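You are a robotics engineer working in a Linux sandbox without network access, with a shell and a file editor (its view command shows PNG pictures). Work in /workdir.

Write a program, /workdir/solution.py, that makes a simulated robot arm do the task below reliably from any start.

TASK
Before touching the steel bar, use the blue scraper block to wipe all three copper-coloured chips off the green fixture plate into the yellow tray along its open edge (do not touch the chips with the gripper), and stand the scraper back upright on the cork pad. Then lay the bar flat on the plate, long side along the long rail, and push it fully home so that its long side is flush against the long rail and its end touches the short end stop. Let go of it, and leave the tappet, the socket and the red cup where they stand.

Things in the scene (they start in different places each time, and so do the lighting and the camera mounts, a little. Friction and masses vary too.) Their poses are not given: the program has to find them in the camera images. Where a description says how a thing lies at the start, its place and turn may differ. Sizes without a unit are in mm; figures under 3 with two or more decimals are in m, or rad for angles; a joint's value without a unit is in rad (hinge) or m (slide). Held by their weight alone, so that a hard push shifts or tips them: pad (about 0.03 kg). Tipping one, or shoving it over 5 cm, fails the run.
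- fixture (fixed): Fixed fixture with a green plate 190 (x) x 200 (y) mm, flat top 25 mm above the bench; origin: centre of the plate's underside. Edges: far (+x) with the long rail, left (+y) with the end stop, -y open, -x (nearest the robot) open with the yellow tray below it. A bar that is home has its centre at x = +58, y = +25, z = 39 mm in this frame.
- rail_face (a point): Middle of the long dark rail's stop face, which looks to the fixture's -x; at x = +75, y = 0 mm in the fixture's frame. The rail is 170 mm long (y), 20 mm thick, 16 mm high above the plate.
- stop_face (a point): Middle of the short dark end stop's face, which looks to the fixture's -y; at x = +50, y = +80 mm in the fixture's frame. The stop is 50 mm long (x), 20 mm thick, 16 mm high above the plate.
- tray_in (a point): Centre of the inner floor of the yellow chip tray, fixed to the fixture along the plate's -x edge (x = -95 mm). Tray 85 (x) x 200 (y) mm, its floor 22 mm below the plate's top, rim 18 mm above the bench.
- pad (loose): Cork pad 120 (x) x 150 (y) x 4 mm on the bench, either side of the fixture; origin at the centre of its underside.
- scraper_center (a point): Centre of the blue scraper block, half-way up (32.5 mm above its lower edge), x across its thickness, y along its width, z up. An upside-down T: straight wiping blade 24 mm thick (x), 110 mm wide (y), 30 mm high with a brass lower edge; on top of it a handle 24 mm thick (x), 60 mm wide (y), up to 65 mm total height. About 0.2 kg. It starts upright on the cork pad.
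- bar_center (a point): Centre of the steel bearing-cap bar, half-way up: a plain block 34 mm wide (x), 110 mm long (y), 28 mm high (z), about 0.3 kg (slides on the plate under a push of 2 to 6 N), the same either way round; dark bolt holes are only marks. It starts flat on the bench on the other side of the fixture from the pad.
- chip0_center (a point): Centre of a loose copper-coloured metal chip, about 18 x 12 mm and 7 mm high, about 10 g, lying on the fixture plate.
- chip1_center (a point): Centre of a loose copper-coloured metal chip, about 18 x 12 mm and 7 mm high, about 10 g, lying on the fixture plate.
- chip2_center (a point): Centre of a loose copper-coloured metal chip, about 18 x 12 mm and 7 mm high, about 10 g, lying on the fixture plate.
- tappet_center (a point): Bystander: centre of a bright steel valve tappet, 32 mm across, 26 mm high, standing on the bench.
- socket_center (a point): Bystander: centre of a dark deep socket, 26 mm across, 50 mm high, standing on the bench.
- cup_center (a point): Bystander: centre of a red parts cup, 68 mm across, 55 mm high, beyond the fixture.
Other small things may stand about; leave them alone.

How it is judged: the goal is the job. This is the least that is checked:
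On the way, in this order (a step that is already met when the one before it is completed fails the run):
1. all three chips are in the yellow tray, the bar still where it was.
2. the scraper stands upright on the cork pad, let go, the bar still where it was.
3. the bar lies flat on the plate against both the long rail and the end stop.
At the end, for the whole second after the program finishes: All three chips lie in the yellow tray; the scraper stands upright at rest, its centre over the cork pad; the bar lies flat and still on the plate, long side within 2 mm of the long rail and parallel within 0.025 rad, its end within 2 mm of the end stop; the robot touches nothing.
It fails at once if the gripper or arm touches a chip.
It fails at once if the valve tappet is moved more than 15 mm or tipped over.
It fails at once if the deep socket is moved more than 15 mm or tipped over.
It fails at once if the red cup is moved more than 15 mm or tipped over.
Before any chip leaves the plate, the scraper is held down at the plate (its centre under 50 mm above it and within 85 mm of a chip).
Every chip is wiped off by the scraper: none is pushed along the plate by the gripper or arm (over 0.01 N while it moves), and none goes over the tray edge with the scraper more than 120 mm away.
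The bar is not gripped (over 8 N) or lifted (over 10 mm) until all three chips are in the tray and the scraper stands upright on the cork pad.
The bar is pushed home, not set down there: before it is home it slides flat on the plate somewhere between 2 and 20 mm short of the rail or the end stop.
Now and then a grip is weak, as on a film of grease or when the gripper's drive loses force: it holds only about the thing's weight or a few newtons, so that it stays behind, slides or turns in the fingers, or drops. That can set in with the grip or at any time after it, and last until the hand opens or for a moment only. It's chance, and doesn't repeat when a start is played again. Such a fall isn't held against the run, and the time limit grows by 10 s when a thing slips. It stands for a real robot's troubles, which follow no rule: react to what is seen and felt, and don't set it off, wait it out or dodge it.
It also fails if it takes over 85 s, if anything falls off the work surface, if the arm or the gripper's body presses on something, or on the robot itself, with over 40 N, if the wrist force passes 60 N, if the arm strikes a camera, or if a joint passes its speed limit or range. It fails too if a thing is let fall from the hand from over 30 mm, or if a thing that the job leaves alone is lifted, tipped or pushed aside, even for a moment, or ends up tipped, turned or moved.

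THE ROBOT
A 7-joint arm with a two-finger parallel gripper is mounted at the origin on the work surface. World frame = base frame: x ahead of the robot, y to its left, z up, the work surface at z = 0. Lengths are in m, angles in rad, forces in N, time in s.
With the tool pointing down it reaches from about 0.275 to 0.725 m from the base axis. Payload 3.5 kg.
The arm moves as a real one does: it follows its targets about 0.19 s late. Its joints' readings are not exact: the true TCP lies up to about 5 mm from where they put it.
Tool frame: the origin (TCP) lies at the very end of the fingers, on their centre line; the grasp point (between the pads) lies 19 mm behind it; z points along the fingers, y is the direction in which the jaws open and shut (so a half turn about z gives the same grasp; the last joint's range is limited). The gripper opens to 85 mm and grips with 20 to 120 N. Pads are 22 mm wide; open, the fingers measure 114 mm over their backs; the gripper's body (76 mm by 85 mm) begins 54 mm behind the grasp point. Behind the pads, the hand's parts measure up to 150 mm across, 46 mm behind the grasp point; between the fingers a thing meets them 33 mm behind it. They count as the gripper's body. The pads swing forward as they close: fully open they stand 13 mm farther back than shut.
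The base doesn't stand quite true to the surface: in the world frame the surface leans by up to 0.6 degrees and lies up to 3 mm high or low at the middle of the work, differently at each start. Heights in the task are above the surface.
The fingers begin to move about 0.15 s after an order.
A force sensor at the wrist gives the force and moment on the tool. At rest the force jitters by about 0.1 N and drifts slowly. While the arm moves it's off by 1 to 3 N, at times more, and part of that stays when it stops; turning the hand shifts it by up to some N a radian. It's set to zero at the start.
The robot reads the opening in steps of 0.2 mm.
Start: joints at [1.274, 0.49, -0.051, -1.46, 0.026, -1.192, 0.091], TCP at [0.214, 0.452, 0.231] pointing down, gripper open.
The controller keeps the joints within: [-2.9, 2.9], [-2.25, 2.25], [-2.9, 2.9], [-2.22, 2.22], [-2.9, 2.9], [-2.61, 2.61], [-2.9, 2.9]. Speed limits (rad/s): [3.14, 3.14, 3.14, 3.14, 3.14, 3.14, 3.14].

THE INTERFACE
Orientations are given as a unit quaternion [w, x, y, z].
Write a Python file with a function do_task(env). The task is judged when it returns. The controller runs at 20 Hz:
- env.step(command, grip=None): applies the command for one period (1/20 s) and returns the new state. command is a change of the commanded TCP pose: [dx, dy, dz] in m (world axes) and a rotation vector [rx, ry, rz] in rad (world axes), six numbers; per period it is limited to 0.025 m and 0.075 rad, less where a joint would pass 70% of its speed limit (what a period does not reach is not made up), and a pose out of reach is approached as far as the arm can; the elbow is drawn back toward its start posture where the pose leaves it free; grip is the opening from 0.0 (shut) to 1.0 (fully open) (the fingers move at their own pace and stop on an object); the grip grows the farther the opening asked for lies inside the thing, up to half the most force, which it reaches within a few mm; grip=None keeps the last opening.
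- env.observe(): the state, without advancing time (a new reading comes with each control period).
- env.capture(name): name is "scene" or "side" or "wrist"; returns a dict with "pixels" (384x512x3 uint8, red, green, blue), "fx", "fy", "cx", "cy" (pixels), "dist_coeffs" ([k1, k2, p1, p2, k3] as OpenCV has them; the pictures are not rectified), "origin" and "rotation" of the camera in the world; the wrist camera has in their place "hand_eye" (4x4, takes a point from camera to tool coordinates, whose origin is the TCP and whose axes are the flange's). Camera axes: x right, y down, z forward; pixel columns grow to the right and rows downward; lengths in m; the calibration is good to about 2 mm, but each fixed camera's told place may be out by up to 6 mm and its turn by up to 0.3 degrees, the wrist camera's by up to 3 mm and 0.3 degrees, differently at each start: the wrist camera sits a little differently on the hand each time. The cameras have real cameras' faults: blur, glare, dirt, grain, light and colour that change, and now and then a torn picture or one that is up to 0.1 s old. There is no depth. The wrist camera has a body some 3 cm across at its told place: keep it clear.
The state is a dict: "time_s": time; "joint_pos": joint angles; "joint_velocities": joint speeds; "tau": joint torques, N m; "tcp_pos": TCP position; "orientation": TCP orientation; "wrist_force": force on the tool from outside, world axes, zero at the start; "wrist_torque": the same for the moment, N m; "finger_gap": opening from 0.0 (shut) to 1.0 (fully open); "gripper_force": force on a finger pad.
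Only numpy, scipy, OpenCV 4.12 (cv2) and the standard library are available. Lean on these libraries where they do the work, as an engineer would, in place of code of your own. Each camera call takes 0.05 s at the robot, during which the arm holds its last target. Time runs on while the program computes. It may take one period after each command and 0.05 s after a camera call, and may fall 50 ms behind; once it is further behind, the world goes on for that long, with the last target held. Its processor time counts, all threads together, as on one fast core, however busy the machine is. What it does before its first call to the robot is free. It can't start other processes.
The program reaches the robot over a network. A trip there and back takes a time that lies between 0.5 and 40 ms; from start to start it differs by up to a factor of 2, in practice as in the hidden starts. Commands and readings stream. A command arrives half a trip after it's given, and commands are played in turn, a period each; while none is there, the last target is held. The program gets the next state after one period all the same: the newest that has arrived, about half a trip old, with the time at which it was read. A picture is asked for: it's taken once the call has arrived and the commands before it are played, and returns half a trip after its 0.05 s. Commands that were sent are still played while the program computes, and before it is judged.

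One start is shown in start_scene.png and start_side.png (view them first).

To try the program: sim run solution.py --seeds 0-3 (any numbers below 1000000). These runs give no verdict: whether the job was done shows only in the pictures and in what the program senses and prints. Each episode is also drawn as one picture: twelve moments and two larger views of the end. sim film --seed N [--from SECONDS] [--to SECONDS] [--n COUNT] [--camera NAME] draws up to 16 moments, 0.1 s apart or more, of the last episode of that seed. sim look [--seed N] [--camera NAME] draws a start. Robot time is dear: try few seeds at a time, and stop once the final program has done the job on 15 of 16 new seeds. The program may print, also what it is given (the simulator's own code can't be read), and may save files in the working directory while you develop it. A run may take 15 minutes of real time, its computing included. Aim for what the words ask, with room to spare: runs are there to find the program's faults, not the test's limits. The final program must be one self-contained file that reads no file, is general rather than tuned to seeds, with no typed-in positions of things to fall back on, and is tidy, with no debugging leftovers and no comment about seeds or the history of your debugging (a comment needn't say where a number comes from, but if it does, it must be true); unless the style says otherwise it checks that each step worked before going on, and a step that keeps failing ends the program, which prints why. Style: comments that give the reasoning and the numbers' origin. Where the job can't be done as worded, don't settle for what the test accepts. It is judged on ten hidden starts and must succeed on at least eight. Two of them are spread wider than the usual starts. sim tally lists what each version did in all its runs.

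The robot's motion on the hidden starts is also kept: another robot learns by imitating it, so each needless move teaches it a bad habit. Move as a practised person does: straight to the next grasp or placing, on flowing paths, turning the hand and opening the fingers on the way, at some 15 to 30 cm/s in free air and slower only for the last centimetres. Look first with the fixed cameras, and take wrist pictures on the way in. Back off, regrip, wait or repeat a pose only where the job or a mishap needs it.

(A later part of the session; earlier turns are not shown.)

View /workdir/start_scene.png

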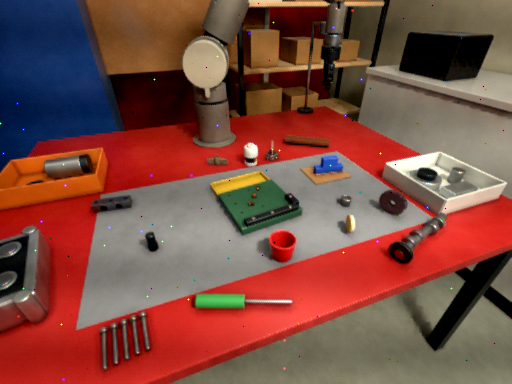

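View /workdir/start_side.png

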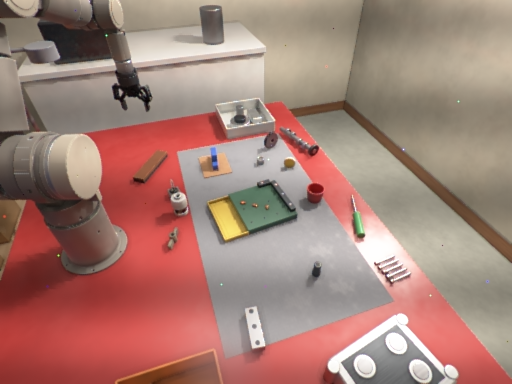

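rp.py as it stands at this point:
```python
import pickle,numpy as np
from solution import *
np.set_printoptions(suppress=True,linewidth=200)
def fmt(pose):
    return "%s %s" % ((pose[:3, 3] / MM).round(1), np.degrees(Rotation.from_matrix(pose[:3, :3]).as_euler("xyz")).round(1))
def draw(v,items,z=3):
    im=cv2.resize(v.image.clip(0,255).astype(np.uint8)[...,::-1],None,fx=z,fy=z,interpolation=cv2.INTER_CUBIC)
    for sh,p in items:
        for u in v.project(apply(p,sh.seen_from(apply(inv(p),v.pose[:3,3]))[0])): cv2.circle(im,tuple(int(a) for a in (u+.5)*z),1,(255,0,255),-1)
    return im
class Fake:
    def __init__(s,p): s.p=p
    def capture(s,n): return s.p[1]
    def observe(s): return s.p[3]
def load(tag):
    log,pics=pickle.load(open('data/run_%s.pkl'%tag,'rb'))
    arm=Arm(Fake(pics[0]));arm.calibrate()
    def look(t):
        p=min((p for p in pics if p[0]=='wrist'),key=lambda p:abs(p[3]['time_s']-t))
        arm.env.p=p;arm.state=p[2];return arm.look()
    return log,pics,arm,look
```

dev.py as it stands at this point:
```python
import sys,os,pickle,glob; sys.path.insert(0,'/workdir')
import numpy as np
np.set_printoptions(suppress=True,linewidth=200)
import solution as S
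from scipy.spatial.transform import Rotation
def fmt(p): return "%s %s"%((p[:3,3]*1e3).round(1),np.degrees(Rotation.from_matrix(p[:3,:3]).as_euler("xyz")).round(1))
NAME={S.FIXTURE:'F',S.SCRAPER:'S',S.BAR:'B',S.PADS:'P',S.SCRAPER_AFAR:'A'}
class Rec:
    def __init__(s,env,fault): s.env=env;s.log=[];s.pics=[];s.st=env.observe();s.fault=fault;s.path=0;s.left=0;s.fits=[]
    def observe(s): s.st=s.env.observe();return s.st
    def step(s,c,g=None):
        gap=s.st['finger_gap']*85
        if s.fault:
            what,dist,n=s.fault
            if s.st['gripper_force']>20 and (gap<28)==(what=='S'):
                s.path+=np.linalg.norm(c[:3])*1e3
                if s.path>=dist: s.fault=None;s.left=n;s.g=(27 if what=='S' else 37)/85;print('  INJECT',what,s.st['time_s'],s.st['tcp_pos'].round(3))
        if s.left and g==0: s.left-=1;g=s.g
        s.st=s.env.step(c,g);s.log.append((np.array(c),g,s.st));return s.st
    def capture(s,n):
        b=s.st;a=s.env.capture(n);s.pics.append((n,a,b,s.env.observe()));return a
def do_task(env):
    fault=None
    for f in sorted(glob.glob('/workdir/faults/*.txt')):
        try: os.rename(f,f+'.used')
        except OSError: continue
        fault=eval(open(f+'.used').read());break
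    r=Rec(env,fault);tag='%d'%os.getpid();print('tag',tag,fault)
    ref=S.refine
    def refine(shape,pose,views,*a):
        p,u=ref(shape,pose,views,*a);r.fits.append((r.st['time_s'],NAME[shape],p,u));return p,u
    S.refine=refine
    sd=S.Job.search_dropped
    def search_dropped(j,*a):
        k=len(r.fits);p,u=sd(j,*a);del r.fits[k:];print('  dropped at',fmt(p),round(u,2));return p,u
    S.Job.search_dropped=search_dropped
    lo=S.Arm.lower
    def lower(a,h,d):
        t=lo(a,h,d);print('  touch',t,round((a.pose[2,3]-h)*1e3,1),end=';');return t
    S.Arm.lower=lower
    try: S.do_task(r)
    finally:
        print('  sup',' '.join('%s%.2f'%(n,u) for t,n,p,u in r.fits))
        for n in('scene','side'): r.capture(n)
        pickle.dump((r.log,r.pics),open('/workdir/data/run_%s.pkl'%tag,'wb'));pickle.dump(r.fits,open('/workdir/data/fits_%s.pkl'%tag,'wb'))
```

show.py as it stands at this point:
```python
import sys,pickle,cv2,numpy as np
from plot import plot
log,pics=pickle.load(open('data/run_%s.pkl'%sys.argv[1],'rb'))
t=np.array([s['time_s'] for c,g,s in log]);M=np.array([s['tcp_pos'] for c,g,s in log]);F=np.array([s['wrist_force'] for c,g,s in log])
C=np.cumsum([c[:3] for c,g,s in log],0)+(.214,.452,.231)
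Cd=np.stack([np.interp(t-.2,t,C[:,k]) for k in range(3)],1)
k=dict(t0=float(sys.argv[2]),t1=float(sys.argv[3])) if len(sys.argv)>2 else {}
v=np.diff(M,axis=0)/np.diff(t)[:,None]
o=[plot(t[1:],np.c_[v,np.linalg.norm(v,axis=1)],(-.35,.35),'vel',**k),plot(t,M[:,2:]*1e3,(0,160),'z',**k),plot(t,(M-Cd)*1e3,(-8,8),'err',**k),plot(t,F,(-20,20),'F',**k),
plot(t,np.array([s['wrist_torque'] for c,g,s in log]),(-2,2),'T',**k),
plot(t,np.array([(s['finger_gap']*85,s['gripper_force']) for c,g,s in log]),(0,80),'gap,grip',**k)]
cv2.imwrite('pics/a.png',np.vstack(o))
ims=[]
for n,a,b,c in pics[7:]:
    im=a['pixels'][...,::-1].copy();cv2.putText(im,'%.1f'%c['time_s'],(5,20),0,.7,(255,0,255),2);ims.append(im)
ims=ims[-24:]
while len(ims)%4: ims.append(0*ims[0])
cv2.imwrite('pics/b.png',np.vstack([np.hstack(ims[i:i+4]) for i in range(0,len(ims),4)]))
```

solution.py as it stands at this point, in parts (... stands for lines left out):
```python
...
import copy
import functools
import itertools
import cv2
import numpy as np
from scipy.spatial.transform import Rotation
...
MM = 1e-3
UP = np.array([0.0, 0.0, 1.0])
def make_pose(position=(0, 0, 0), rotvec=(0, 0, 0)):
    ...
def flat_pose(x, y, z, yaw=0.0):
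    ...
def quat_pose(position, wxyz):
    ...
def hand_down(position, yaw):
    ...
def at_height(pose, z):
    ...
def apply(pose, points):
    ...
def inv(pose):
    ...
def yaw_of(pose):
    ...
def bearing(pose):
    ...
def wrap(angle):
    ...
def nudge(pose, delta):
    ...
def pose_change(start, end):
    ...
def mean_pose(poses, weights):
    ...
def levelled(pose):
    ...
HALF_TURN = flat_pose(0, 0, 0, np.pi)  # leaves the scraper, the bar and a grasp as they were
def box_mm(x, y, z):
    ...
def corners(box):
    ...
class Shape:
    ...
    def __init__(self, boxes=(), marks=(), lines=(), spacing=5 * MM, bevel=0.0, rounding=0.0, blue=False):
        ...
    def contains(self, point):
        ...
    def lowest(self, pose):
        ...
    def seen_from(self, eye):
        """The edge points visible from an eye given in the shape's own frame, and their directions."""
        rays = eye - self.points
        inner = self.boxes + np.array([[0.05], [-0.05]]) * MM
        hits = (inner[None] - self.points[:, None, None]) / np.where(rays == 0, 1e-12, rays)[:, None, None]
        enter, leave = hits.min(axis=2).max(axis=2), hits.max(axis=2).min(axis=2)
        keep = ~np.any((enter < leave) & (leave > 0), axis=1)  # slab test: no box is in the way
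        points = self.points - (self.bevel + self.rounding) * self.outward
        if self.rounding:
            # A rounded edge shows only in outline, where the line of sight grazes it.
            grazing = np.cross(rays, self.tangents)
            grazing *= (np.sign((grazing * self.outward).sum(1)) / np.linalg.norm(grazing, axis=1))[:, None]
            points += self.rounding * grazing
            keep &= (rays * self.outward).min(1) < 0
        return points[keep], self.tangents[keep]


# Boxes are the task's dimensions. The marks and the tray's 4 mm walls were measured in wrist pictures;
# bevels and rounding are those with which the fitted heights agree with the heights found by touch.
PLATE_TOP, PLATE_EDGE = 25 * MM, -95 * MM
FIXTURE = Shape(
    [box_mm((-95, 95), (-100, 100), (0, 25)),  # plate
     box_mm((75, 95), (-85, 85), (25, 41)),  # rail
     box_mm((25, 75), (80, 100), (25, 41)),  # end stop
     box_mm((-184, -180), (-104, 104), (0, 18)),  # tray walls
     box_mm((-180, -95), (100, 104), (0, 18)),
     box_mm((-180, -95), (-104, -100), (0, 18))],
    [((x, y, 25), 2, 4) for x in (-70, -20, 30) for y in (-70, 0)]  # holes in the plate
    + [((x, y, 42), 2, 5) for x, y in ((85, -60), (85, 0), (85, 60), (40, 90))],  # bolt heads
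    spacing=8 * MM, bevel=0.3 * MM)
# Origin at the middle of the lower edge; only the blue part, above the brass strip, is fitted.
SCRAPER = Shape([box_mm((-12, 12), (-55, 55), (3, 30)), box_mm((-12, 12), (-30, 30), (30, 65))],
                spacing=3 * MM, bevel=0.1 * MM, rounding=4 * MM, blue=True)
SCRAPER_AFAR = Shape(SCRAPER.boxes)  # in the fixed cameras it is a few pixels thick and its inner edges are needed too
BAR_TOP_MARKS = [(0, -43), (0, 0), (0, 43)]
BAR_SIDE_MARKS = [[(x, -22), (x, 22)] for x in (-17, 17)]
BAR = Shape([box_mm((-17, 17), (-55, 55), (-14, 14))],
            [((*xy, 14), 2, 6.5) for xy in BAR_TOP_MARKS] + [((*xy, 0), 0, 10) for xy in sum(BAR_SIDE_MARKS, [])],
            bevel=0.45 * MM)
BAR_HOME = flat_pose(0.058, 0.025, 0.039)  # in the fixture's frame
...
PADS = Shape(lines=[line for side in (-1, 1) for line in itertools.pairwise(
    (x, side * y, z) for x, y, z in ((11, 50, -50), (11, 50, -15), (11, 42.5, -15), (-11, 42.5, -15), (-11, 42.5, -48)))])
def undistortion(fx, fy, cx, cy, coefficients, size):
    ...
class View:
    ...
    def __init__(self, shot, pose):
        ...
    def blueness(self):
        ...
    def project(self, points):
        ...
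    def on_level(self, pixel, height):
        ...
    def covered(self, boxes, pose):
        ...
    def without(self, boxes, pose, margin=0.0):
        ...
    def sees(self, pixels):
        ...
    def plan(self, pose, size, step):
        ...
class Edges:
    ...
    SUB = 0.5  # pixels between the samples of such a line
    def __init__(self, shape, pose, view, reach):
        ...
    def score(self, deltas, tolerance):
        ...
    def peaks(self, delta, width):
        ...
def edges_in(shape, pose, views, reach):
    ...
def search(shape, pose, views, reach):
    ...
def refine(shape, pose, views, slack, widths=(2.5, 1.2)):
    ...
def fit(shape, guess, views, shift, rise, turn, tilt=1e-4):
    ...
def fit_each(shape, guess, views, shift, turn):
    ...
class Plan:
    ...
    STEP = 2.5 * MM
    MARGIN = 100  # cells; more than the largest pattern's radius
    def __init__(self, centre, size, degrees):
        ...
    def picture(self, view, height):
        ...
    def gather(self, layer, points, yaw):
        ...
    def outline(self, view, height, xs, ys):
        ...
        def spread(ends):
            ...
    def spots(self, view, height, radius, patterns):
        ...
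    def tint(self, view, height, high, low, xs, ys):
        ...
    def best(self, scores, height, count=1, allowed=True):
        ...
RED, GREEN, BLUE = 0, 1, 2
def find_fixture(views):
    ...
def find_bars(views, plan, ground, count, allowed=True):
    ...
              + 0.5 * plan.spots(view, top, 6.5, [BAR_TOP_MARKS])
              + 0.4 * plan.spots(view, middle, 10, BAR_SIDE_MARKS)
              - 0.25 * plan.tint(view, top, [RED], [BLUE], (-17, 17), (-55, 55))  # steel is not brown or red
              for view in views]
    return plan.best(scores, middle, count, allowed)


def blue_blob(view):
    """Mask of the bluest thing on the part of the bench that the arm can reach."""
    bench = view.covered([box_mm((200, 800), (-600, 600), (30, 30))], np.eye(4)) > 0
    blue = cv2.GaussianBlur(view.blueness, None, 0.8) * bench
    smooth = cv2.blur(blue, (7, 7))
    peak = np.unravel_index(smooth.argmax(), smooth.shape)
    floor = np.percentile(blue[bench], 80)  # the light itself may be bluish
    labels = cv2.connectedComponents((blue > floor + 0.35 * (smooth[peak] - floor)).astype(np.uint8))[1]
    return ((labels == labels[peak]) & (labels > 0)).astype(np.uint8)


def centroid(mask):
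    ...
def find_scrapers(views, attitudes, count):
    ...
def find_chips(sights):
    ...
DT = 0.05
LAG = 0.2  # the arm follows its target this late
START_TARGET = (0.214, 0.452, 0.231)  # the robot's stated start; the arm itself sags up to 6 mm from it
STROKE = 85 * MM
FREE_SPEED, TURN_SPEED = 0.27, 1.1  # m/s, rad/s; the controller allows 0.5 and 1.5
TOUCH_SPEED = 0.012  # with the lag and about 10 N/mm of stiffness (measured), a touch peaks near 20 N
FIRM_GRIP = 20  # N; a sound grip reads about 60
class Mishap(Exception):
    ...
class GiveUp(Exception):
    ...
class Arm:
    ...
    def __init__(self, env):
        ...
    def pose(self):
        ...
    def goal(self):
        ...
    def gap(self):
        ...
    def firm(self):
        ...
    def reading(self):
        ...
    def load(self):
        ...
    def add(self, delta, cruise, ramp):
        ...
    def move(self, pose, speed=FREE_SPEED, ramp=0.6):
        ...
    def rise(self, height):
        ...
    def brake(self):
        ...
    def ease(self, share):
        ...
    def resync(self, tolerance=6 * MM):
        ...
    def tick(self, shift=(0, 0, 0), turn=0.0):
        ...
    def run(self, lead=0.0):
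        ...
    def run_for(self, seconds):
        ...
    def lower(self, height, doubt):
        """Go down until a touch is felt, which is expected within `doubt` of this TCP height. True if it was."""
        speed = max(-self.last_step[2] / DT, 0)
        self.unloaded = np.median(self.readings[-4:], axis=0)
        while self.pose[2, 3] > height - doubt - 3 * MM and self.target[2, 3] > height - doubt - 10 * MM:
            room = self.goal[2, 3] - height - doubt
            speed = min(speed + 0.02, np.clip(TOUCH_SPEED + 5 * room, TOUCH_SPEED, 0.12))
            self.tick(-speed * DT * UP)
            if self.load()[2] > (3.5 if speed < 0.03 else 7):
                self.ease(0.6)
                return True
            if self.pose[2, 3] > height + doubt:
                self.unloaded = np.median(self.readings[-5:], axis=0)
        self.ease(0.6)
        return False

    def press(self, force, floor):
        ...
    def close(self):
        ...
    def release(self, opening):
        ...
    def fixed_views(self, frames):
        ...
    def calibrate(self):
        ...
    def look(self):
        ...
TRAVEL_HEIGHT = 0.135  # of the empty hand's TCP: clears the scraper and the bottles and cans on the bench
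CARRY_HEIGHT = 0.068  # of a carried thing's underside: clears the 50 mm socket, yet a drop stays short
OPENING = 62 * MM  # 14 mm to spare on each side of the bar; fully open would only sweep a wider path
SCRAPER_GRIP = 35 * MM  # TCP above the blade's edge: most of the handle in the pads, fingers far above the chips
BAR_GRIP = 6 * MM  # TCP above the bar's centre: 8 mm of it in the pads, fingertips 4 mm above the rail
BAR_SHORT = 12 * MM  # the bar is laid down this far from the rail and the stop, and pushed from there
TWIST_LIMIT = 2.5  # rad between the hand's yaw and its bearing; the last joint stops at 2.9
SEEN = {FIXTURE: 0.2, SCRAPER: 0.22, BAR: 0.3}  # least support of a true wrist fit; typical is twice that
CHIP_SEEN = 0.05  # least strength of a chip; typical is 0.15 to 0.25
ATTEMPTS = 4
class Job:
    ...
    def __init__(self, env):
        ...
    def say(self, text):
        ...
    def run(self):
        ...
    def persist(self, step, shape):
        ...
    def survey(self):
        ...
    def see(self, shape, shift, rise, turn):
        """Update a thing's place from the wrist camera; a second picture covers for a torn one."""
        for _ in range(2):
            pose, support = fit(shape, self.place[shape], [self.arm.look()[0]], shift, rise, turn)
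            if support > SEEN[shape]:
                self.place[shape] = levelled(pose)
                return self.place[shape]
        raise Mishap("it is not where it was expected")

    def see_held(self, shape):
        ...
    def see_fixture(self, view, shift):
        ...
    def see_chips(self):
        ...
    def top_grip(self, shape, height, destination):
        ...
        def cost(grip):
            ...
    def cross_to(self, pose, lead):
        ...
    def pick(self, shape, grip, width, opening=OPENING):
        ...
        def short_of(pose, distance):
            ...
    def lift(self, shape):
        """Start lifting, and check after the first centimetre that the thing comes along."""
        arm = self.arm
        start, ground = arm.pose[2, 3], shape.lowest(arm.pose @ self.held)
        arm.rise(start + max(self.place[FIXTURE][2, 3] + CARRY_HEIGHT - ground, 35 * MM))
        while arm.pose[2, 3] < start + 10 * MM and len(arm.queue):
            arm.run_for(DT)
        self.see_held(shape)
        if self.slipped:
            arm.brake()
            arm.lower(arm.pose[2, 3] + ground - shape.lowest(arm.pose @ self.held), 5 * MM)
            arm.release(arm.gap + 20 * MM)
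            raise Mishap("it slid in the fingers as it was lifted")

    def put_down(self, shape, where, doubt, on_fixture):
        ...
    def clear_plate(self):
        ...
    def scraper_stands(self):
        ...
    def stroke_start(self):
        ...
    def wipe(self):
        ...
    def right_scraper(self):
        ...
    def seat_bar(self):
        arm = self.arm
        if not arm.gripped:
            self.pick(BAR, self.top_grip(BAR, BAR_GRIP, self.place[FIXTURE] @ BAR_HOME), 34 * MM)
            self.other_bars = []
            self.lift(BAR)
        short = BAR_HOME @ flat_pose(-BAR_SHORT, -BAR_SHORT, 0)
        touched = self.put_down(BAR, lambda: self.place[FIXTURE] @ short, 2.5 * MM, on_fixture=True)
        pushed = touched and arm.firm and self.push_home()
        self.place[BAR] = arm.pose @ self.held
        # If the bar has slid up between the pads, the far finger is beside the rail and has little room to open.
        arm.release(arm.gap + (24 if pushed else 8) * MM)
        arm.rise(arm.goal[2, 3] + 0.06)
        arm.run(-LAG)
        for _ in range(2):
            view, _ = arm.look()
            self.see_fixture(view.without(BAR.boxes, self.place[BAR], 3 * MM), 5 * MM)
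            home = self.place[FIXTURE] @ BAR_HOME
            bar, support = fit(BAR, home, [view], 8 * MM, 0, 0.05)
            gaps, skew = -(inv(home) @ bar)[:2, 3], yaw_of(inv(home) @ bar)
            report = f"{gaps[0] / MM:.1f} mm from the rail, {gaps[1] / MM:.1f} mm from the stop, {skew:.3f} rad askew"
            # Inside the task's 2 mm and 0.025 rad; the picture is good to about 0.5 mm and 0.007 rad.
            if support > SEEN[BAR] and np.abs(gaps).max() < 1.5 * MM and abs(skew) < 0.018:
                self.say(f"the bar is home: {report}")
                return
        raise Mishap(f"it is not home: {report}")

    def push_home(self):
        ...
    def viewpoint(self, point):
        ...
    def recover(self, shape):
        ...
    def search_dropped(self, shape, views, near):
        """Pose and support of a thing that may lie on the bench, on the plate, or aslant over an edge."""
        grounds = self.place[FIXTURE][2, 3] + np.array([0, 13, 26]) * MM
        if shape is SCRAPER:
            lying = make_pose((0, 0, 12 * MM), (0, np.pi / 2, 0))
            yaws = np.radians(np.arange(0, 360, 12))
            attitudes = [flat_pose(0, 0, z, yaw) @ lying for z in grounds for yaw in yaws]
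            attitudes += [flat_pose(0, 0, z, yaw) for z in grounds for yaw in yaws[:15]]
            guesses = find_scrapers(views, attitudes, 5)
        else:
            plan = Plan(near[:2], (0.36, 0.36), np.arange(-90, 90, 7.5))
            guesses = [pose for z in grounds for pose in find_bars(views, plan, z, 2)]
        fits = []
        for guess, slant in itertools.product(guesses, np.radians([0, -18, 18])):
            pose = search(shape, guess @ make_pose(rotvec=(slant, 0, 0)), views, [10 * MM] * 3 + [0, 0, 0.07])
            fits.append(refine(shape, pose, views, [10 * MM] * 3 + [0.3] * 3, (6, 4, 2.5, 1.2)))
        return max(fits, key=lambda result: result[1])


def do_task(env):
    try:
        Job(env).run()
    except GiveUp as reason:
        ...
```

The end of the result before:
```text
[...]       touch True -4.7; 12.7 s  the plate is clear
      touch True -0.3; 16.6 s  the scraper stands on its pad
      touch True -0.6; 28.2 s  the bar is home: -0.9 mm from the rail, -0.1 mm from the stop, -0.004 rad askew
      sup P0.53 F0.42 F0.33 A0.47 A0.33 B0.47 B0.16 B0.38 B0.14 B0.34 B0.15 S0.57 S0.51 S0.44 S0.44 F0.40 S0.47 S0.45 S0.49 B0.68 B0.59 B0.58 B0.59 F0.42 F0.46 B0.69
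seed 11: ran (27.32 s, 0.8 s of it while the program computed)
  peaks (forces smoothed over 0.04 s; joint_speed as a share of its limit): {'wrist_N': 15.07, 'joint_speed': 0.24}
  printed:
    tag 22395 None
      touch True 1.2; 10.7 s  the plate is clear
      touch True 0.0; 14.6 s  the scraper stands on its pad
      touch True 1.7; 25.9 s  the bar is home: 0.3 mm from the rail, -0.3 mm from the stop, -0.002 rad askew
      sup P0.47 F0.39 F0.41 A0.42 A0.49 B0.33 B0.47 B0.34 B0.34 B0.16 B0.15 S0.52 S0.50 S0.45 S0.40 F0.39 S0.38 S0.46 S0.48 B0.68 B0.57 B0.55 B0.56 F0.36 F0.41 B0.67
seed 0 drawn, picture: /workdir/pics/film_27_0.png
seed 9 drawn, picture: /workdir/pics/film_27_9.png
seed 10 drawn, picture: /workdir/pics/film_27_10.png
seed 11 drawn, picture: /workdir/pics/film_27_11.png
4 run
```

```bash
cd /workdir; python3 show.py 22388 3 12; cp pics/a.png pics/c.png; cat > ov.py <<'E'
import sys
from rp import *
tag=sys.argv[1];log,pics,arm,look=load(tag);fits=pickle.load(open('data/fits_%s.pkl'%tag,'rb'))
SH=dict(F=FIXTURE,S=SCRAPER,B=BAR);o=[]
t0,t1=map(float,sys.argv[2:4])
for t,n,p,u in fits:
    if t0<t<t1:
        v,tool=look(t)
        if np.linalg.norm(p[:2,3])<.1: p=tool@p
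        print(round(t,2),n,fmt(p),round(u,2))
        im=draw(v,[(SH[n],p)],2)[100:,200:850];cv2.putText(im,'%.1f %s %.2f'%(t,n,u),(5,25),0,.8,(255,0,255),2);o.append(im)
o=o[:9]
while len(o)%3:o.append(0*o[0])
cv2.imwrite('pics/a.png',np.vstack([np.hstack(o[i:i+3]) for i in range(0,len(o),3)]))
E
python3 ov.py 22386 17 40
```

View /workdir/pics/a.png

View /workdir/pics/c.png

```text
18.05 B [595.9 329.8  28.5] [ -0.    0.  -35.4] 0.19
18.12 B [594.2 328.6   7.6] [ -0.    0.  -36.1] 0.22
22.0 B [586.6 335.3  15.3] [  1.   -5.2 -35.5] 0.45
23.17 B [586.4 335.9  15.1] [  1.   -5.2 -35.6] 0.5
24.33 B [584.3 334.1  31.7] [ -0.2  -5.1 -35.4] 0.49
26.0 B [655.4  86.6  74.1] [ -0.7  -0.1 -13.3] 0.44
26.05 F [608.2  82.6  -0.6] [ -0.    0.  -13.2] 0.39
30.82 F [608.3  82.2  -0.7] [ -0.1   0.1 -13. ] 0.42
30.82 B [671.   93.   38.3] [ -0.   -0.  -13.2] 0.4
```

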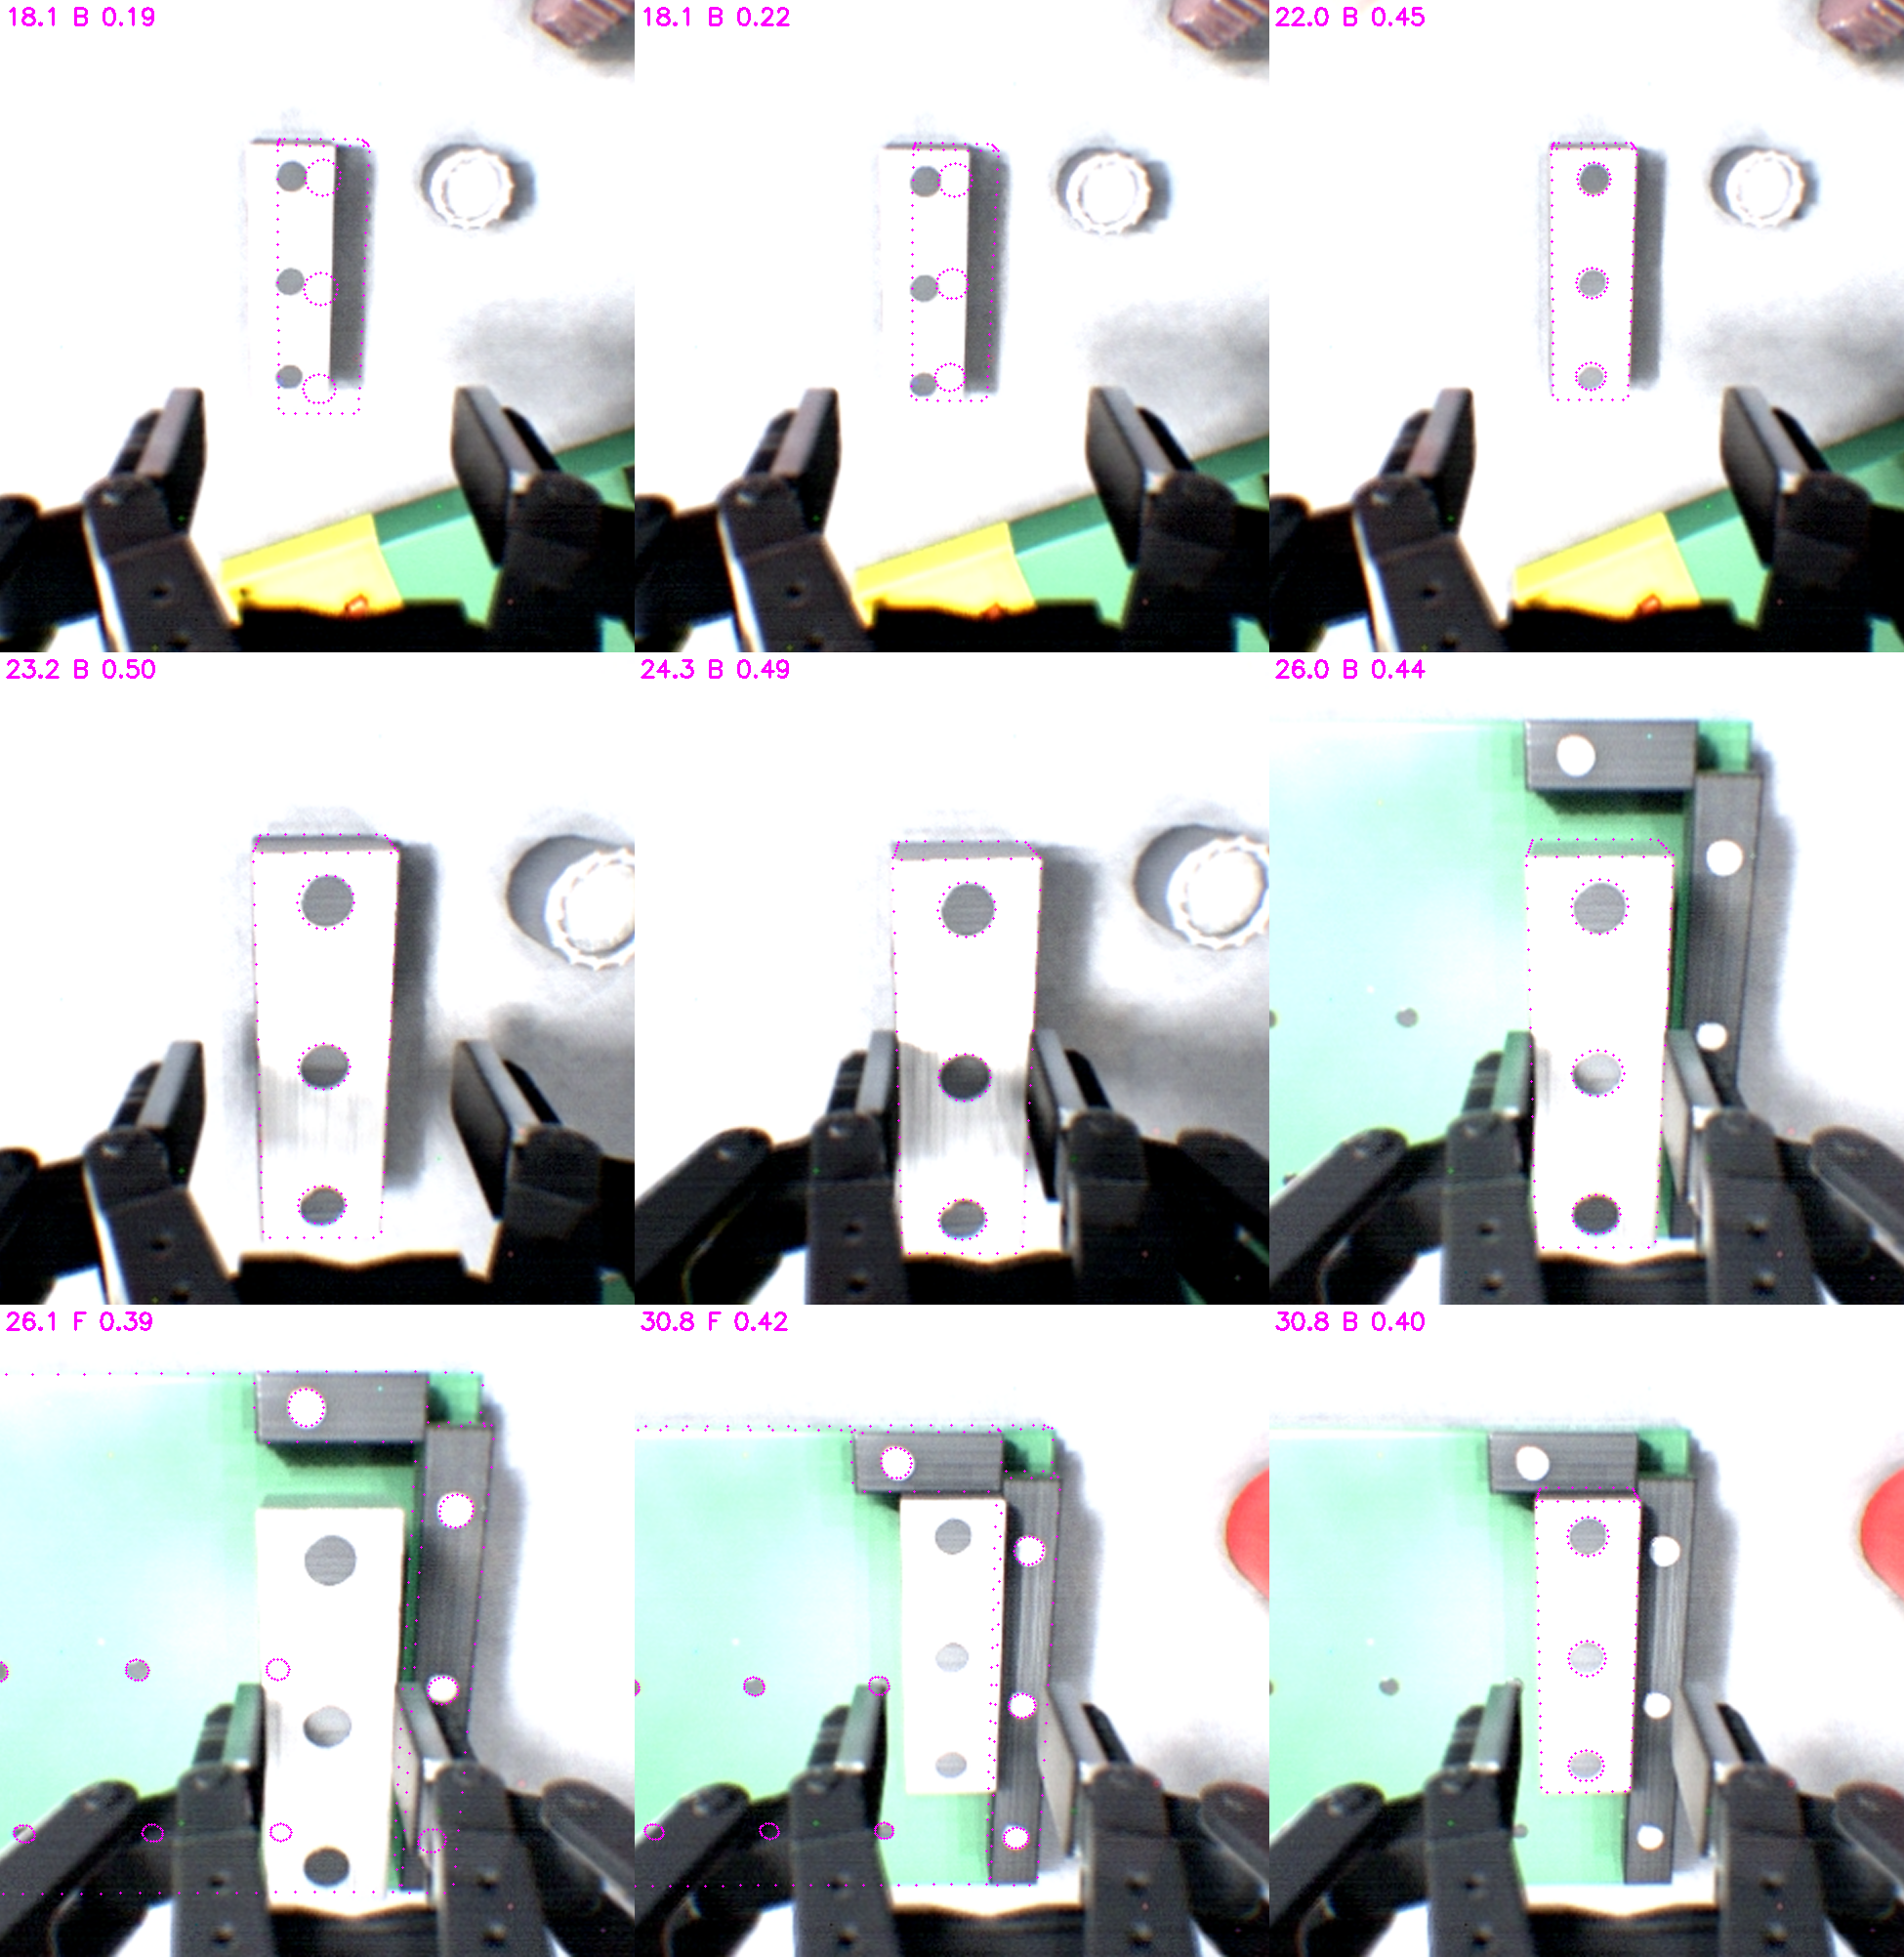

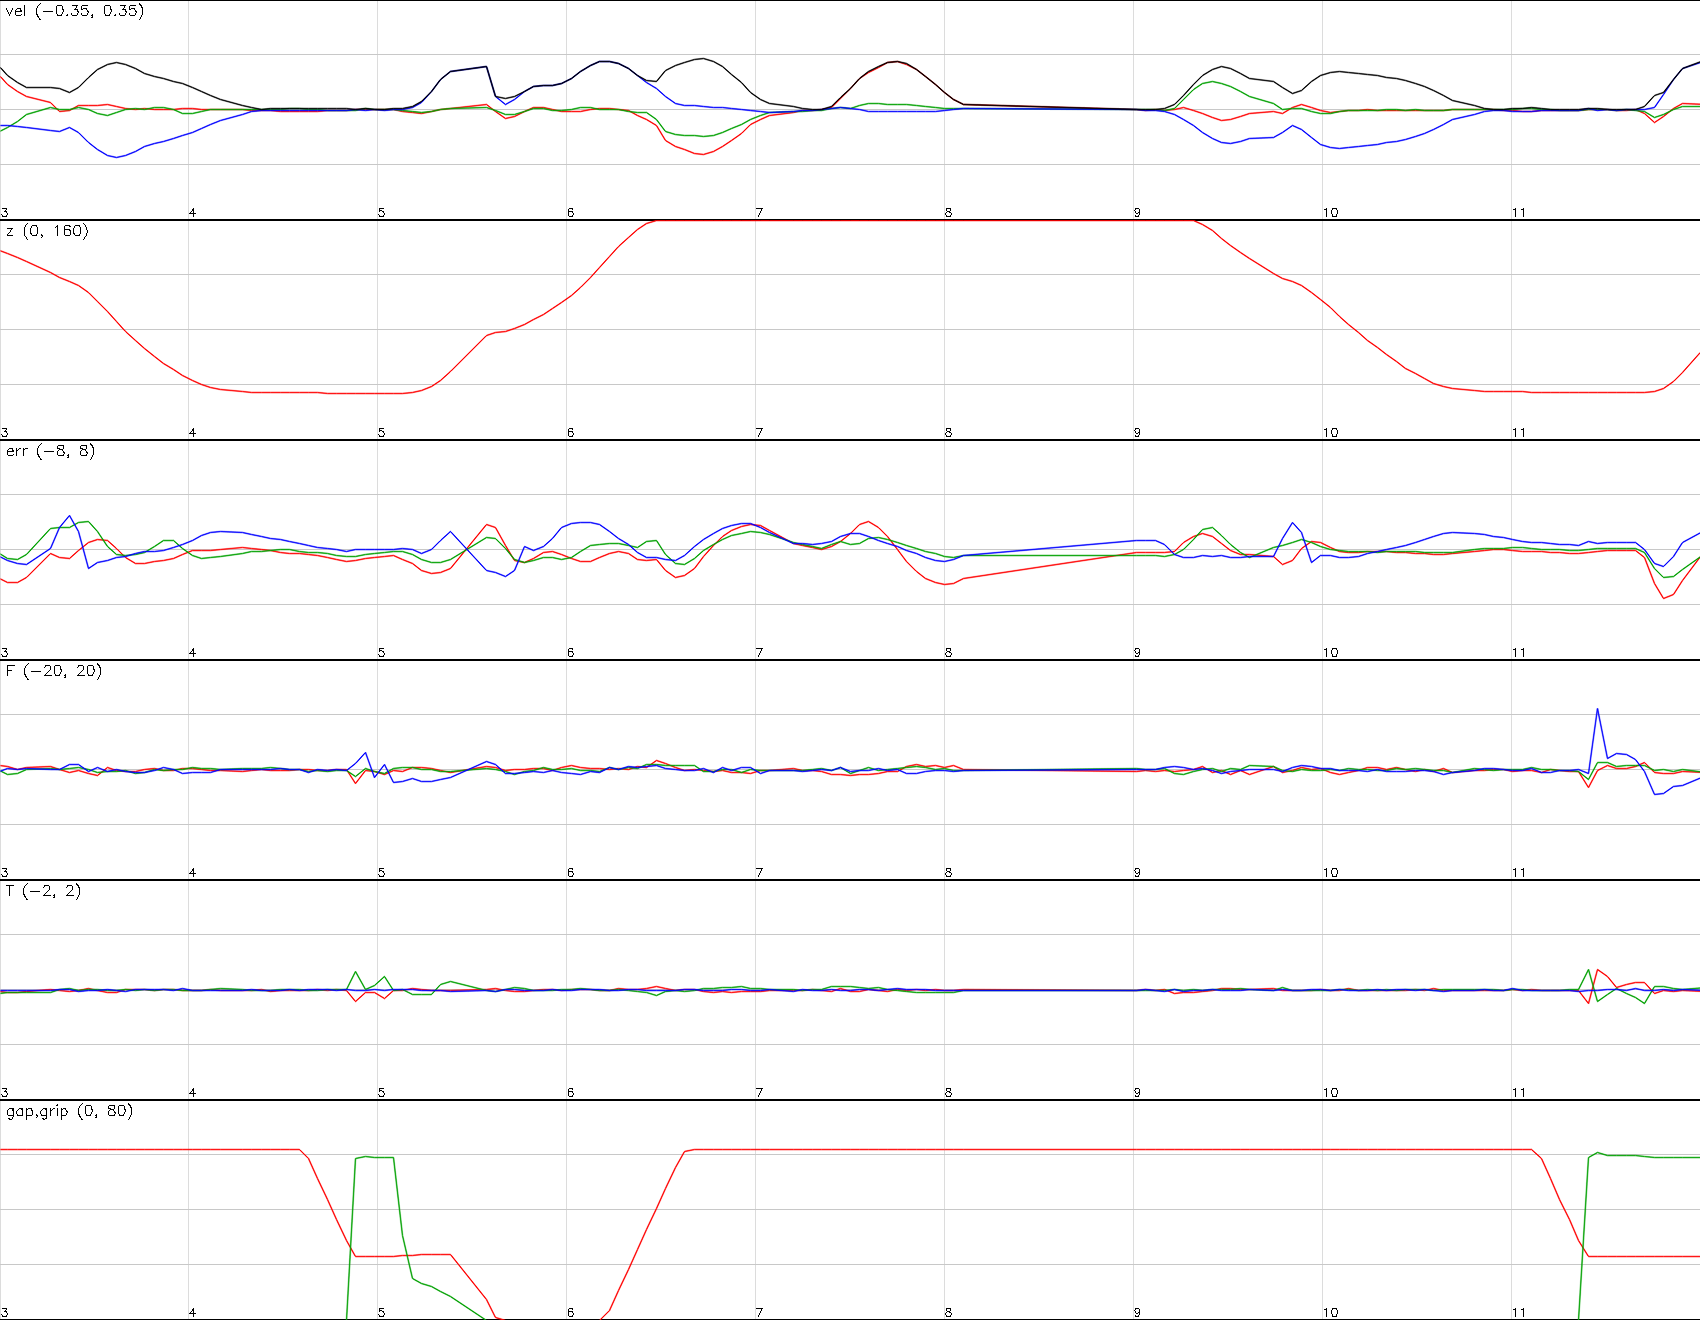

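```bash
cd /workdir; python3 - <<'E'
s=open('solution.py').read()
s=s.replace('''def blue_blob(view):''','''def fit_bar(guess, views, shift, rise, turn):
    """As fit, for the bar. Edge fitting cannot carry a mark farther than its radius, so the pattern goes first."""
    if shift > 5 * MM and guess[2, 2] > 0.99:
        degrees = np.degrees(yaw_of(guess) + turn * np.linspace(-1, 1, 5))
        plan = Plan(guess[:2, 3], (0.14 + 2 * shift,) * 2, degrees)
        close = np.abs(plan.cells - guess[:2, 3]).max(-1) <= shift
        guess = find_bars(views, plan, guess[2, 3] - 14 * MM, 1, close)[0]
        shift, turn = 6 * MM, turn / 2
    return fit(BAR, guess, views, shift, rise, turn)


def blue_blob(view):''')
s=s.replace('''            pose, support = fit(shape, self.place[shape], [self.arm.look()[0]], shift, rise, turn)
''','''            fitter = fit_bar if shape is BAR else functools.partial(fit, shape)
            pose, support = fitter(self.place[shape], [self.arm.look()[0]], shift, rise, turn)
''')
s=s.replace("bar, support = fit(BAR, home, [view], 8 * MM, 0, 0.05)","bar, support = fit(BAR, home, [view], 5 * MM, 0, 0.05)")
s=s.replace('''            fits.append(refine(shape, pose, views, [10 * MM] * 3 + [0.3] * 3, (6, 4, 2.5, 1.2)))
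        return max(fits, key=lambda result: result[1])''','''            fits.append(refine(shape, pose, views, [10 * MM] * 3 + [0.3] * 3, (6, 4, 2.5, 1.2)))
        pose, support = max(fits, key=lambda result: result[1])
        # A small tilt hardly shows from above. Things mostly lie flat, so take that if it fits about as well.
        axis = np.abs(pose[2, :3]).argmax()
        up = pose[:3, axis] * np.sign(pose[2, axis])
        flat = nudge(pose, np.r_[0, 0, 0, Rotation.align_vectors(UP, up)[0].as_rotvec()])
        flat, flat_support = fit(shape, flat, views, 4 * MM, 4 * MM, 0.03)
        return (flat, flat_support) if flat_support > 0.92 * support else (pose, support)''')
s=s.replace('''        while arm.pose[2, 3] < start + 10 * MM and len(arm.queue):
            arm.run_for(DT)
        self.see_held(shape)
        if self.slipped:
            arm.brake()
            arm.lower(arm.pose[2, 3] + ground - shape.lowest(arm.pose @ self.held), 5 * MM)
            arm.release(arm.gap + 20 * MM)
            raise Mishap("it slid in the fingers as it was lifted")''','''        while arm.pose[2, 3] < start + 10 * MM and len(arm.queue) and arm.firm:
            arm.run_for(DT)
        if arm.firm:
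            self.see_held(shape)
        if self.slipped or not arm.firm:
            arm.brake()
            arm.lower(arm.pose[2, 3] + ground - shape.lowest(arm.pose @ self.held), 2 * MM)
            arm.release(arm.gap + 20 * MM)
            raise Mishap("the grip gave way as it was lifted")''')
s=s.replace("self.pose[2, 3] > height - doubt - 3 * MM and self.target[2, 3] > height - doubt - 10 * MM","self.pose[2, 3] > height - doubt - 4.5 * MM and self.target[2, 3] > height - doubt - 12 * MM")
s=s.replace("bevel=0.1 * MM, rounding","bevel=0.15 * MM, rounding")
open('solution.py','w').write(s)
E
cat > t12.py <<'E'
from rp import *
import time,sys
rng=np.random.default_rng(0)
for tag in sys.argv[1:]:
    log,pics,arm,look=load(tag);fits=[f for f in pickle.load(open('data/fits_%s.pkl'%tag,'rb')) if f[0]>1]
    seen=set();r=[]
    for k,(t,n,p,u) in enumerate(fits):
        if n in seen or u<.25: continue
        seen.add(n);v,tool=look(t)
        if n=='F': v=v.without(SCRAPER.boxes,tool@fits[k-1][2],.003)
        p=flat_pose(*p[:3,3],yaw_of(p));bad=0;t0=time.process_time();us=[]
        for i in range(20):
            R=dict(F=[.015,.015,.007,0,0,.025],S=[.019,.019,.009,0,0,.22],B=[.019,.019,.008,0,0,.22])[n]
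            g=nudge(p,rng.uniform(-1,1,6)*R)
            q,w=fit_bar(g,[v],.02,.008,.25) if n=='B' else fit(SCRAPER,g,[v],.02,.008,.25) if n=='S' else fit(FIXTURE,g,[v],.016,.008,.02,.003)
            e=pose_change(p,q)
            if np.abs(e[:2]).max()>.003 or abs(e[2])>.005 or abs(e[5])>.025: bad+=1;us.append((round(w,2),*(e[[0,1,2,5]]*1e3).round()))
        r.append('%s %.2f bad %d %dms %s'%(n,u,bad,(time.process_time()-t0)*50,np.array(us[:2]).tolist()))
    print(tag,*r,sep=' | ')
E
OPENBLAS_NUM_THREADS=1 python3 t12.py 22386 22388 22392 22395
```

```text
22386 | S 0.36 bad 4 7ms [[0.24, 3.0, -10.0, 4.0, 2.0], [0.32, 1.0, -3.0, 2.0, 2.0]] | F 0.29 bad 0 22ms [] | B 0.45 bad 0 12ms []
22388 | S 0.49 bad 5 7ms [[0.31, -2.0, 12.0, 1.0, -1.0], [0.3, 2.0, -15.0, 4.0, -0.0]] | F 0.46 bad 0 17ms [] | B 0.68 bad 0 11ms []
22392 | S 0.57 bad 4 7ms [[0.39, 0.0, -10.0, 6.0, 7.0], [0.28, 0.0, 20.0, 2.0, -11.0]] | F 0.40 bad 0 18ms [] | B 0.68 bad 0 11ms []
22395 | S 0.52 bad 4 7ms [[0.24, 4.0, 31.0, 6.0, -32.0], [0.35, -1.0, -9.0, 4.0, -2.0]] | F 0.39 bad 0 22ms [] | B 0.68 bad 0 11ms []
```

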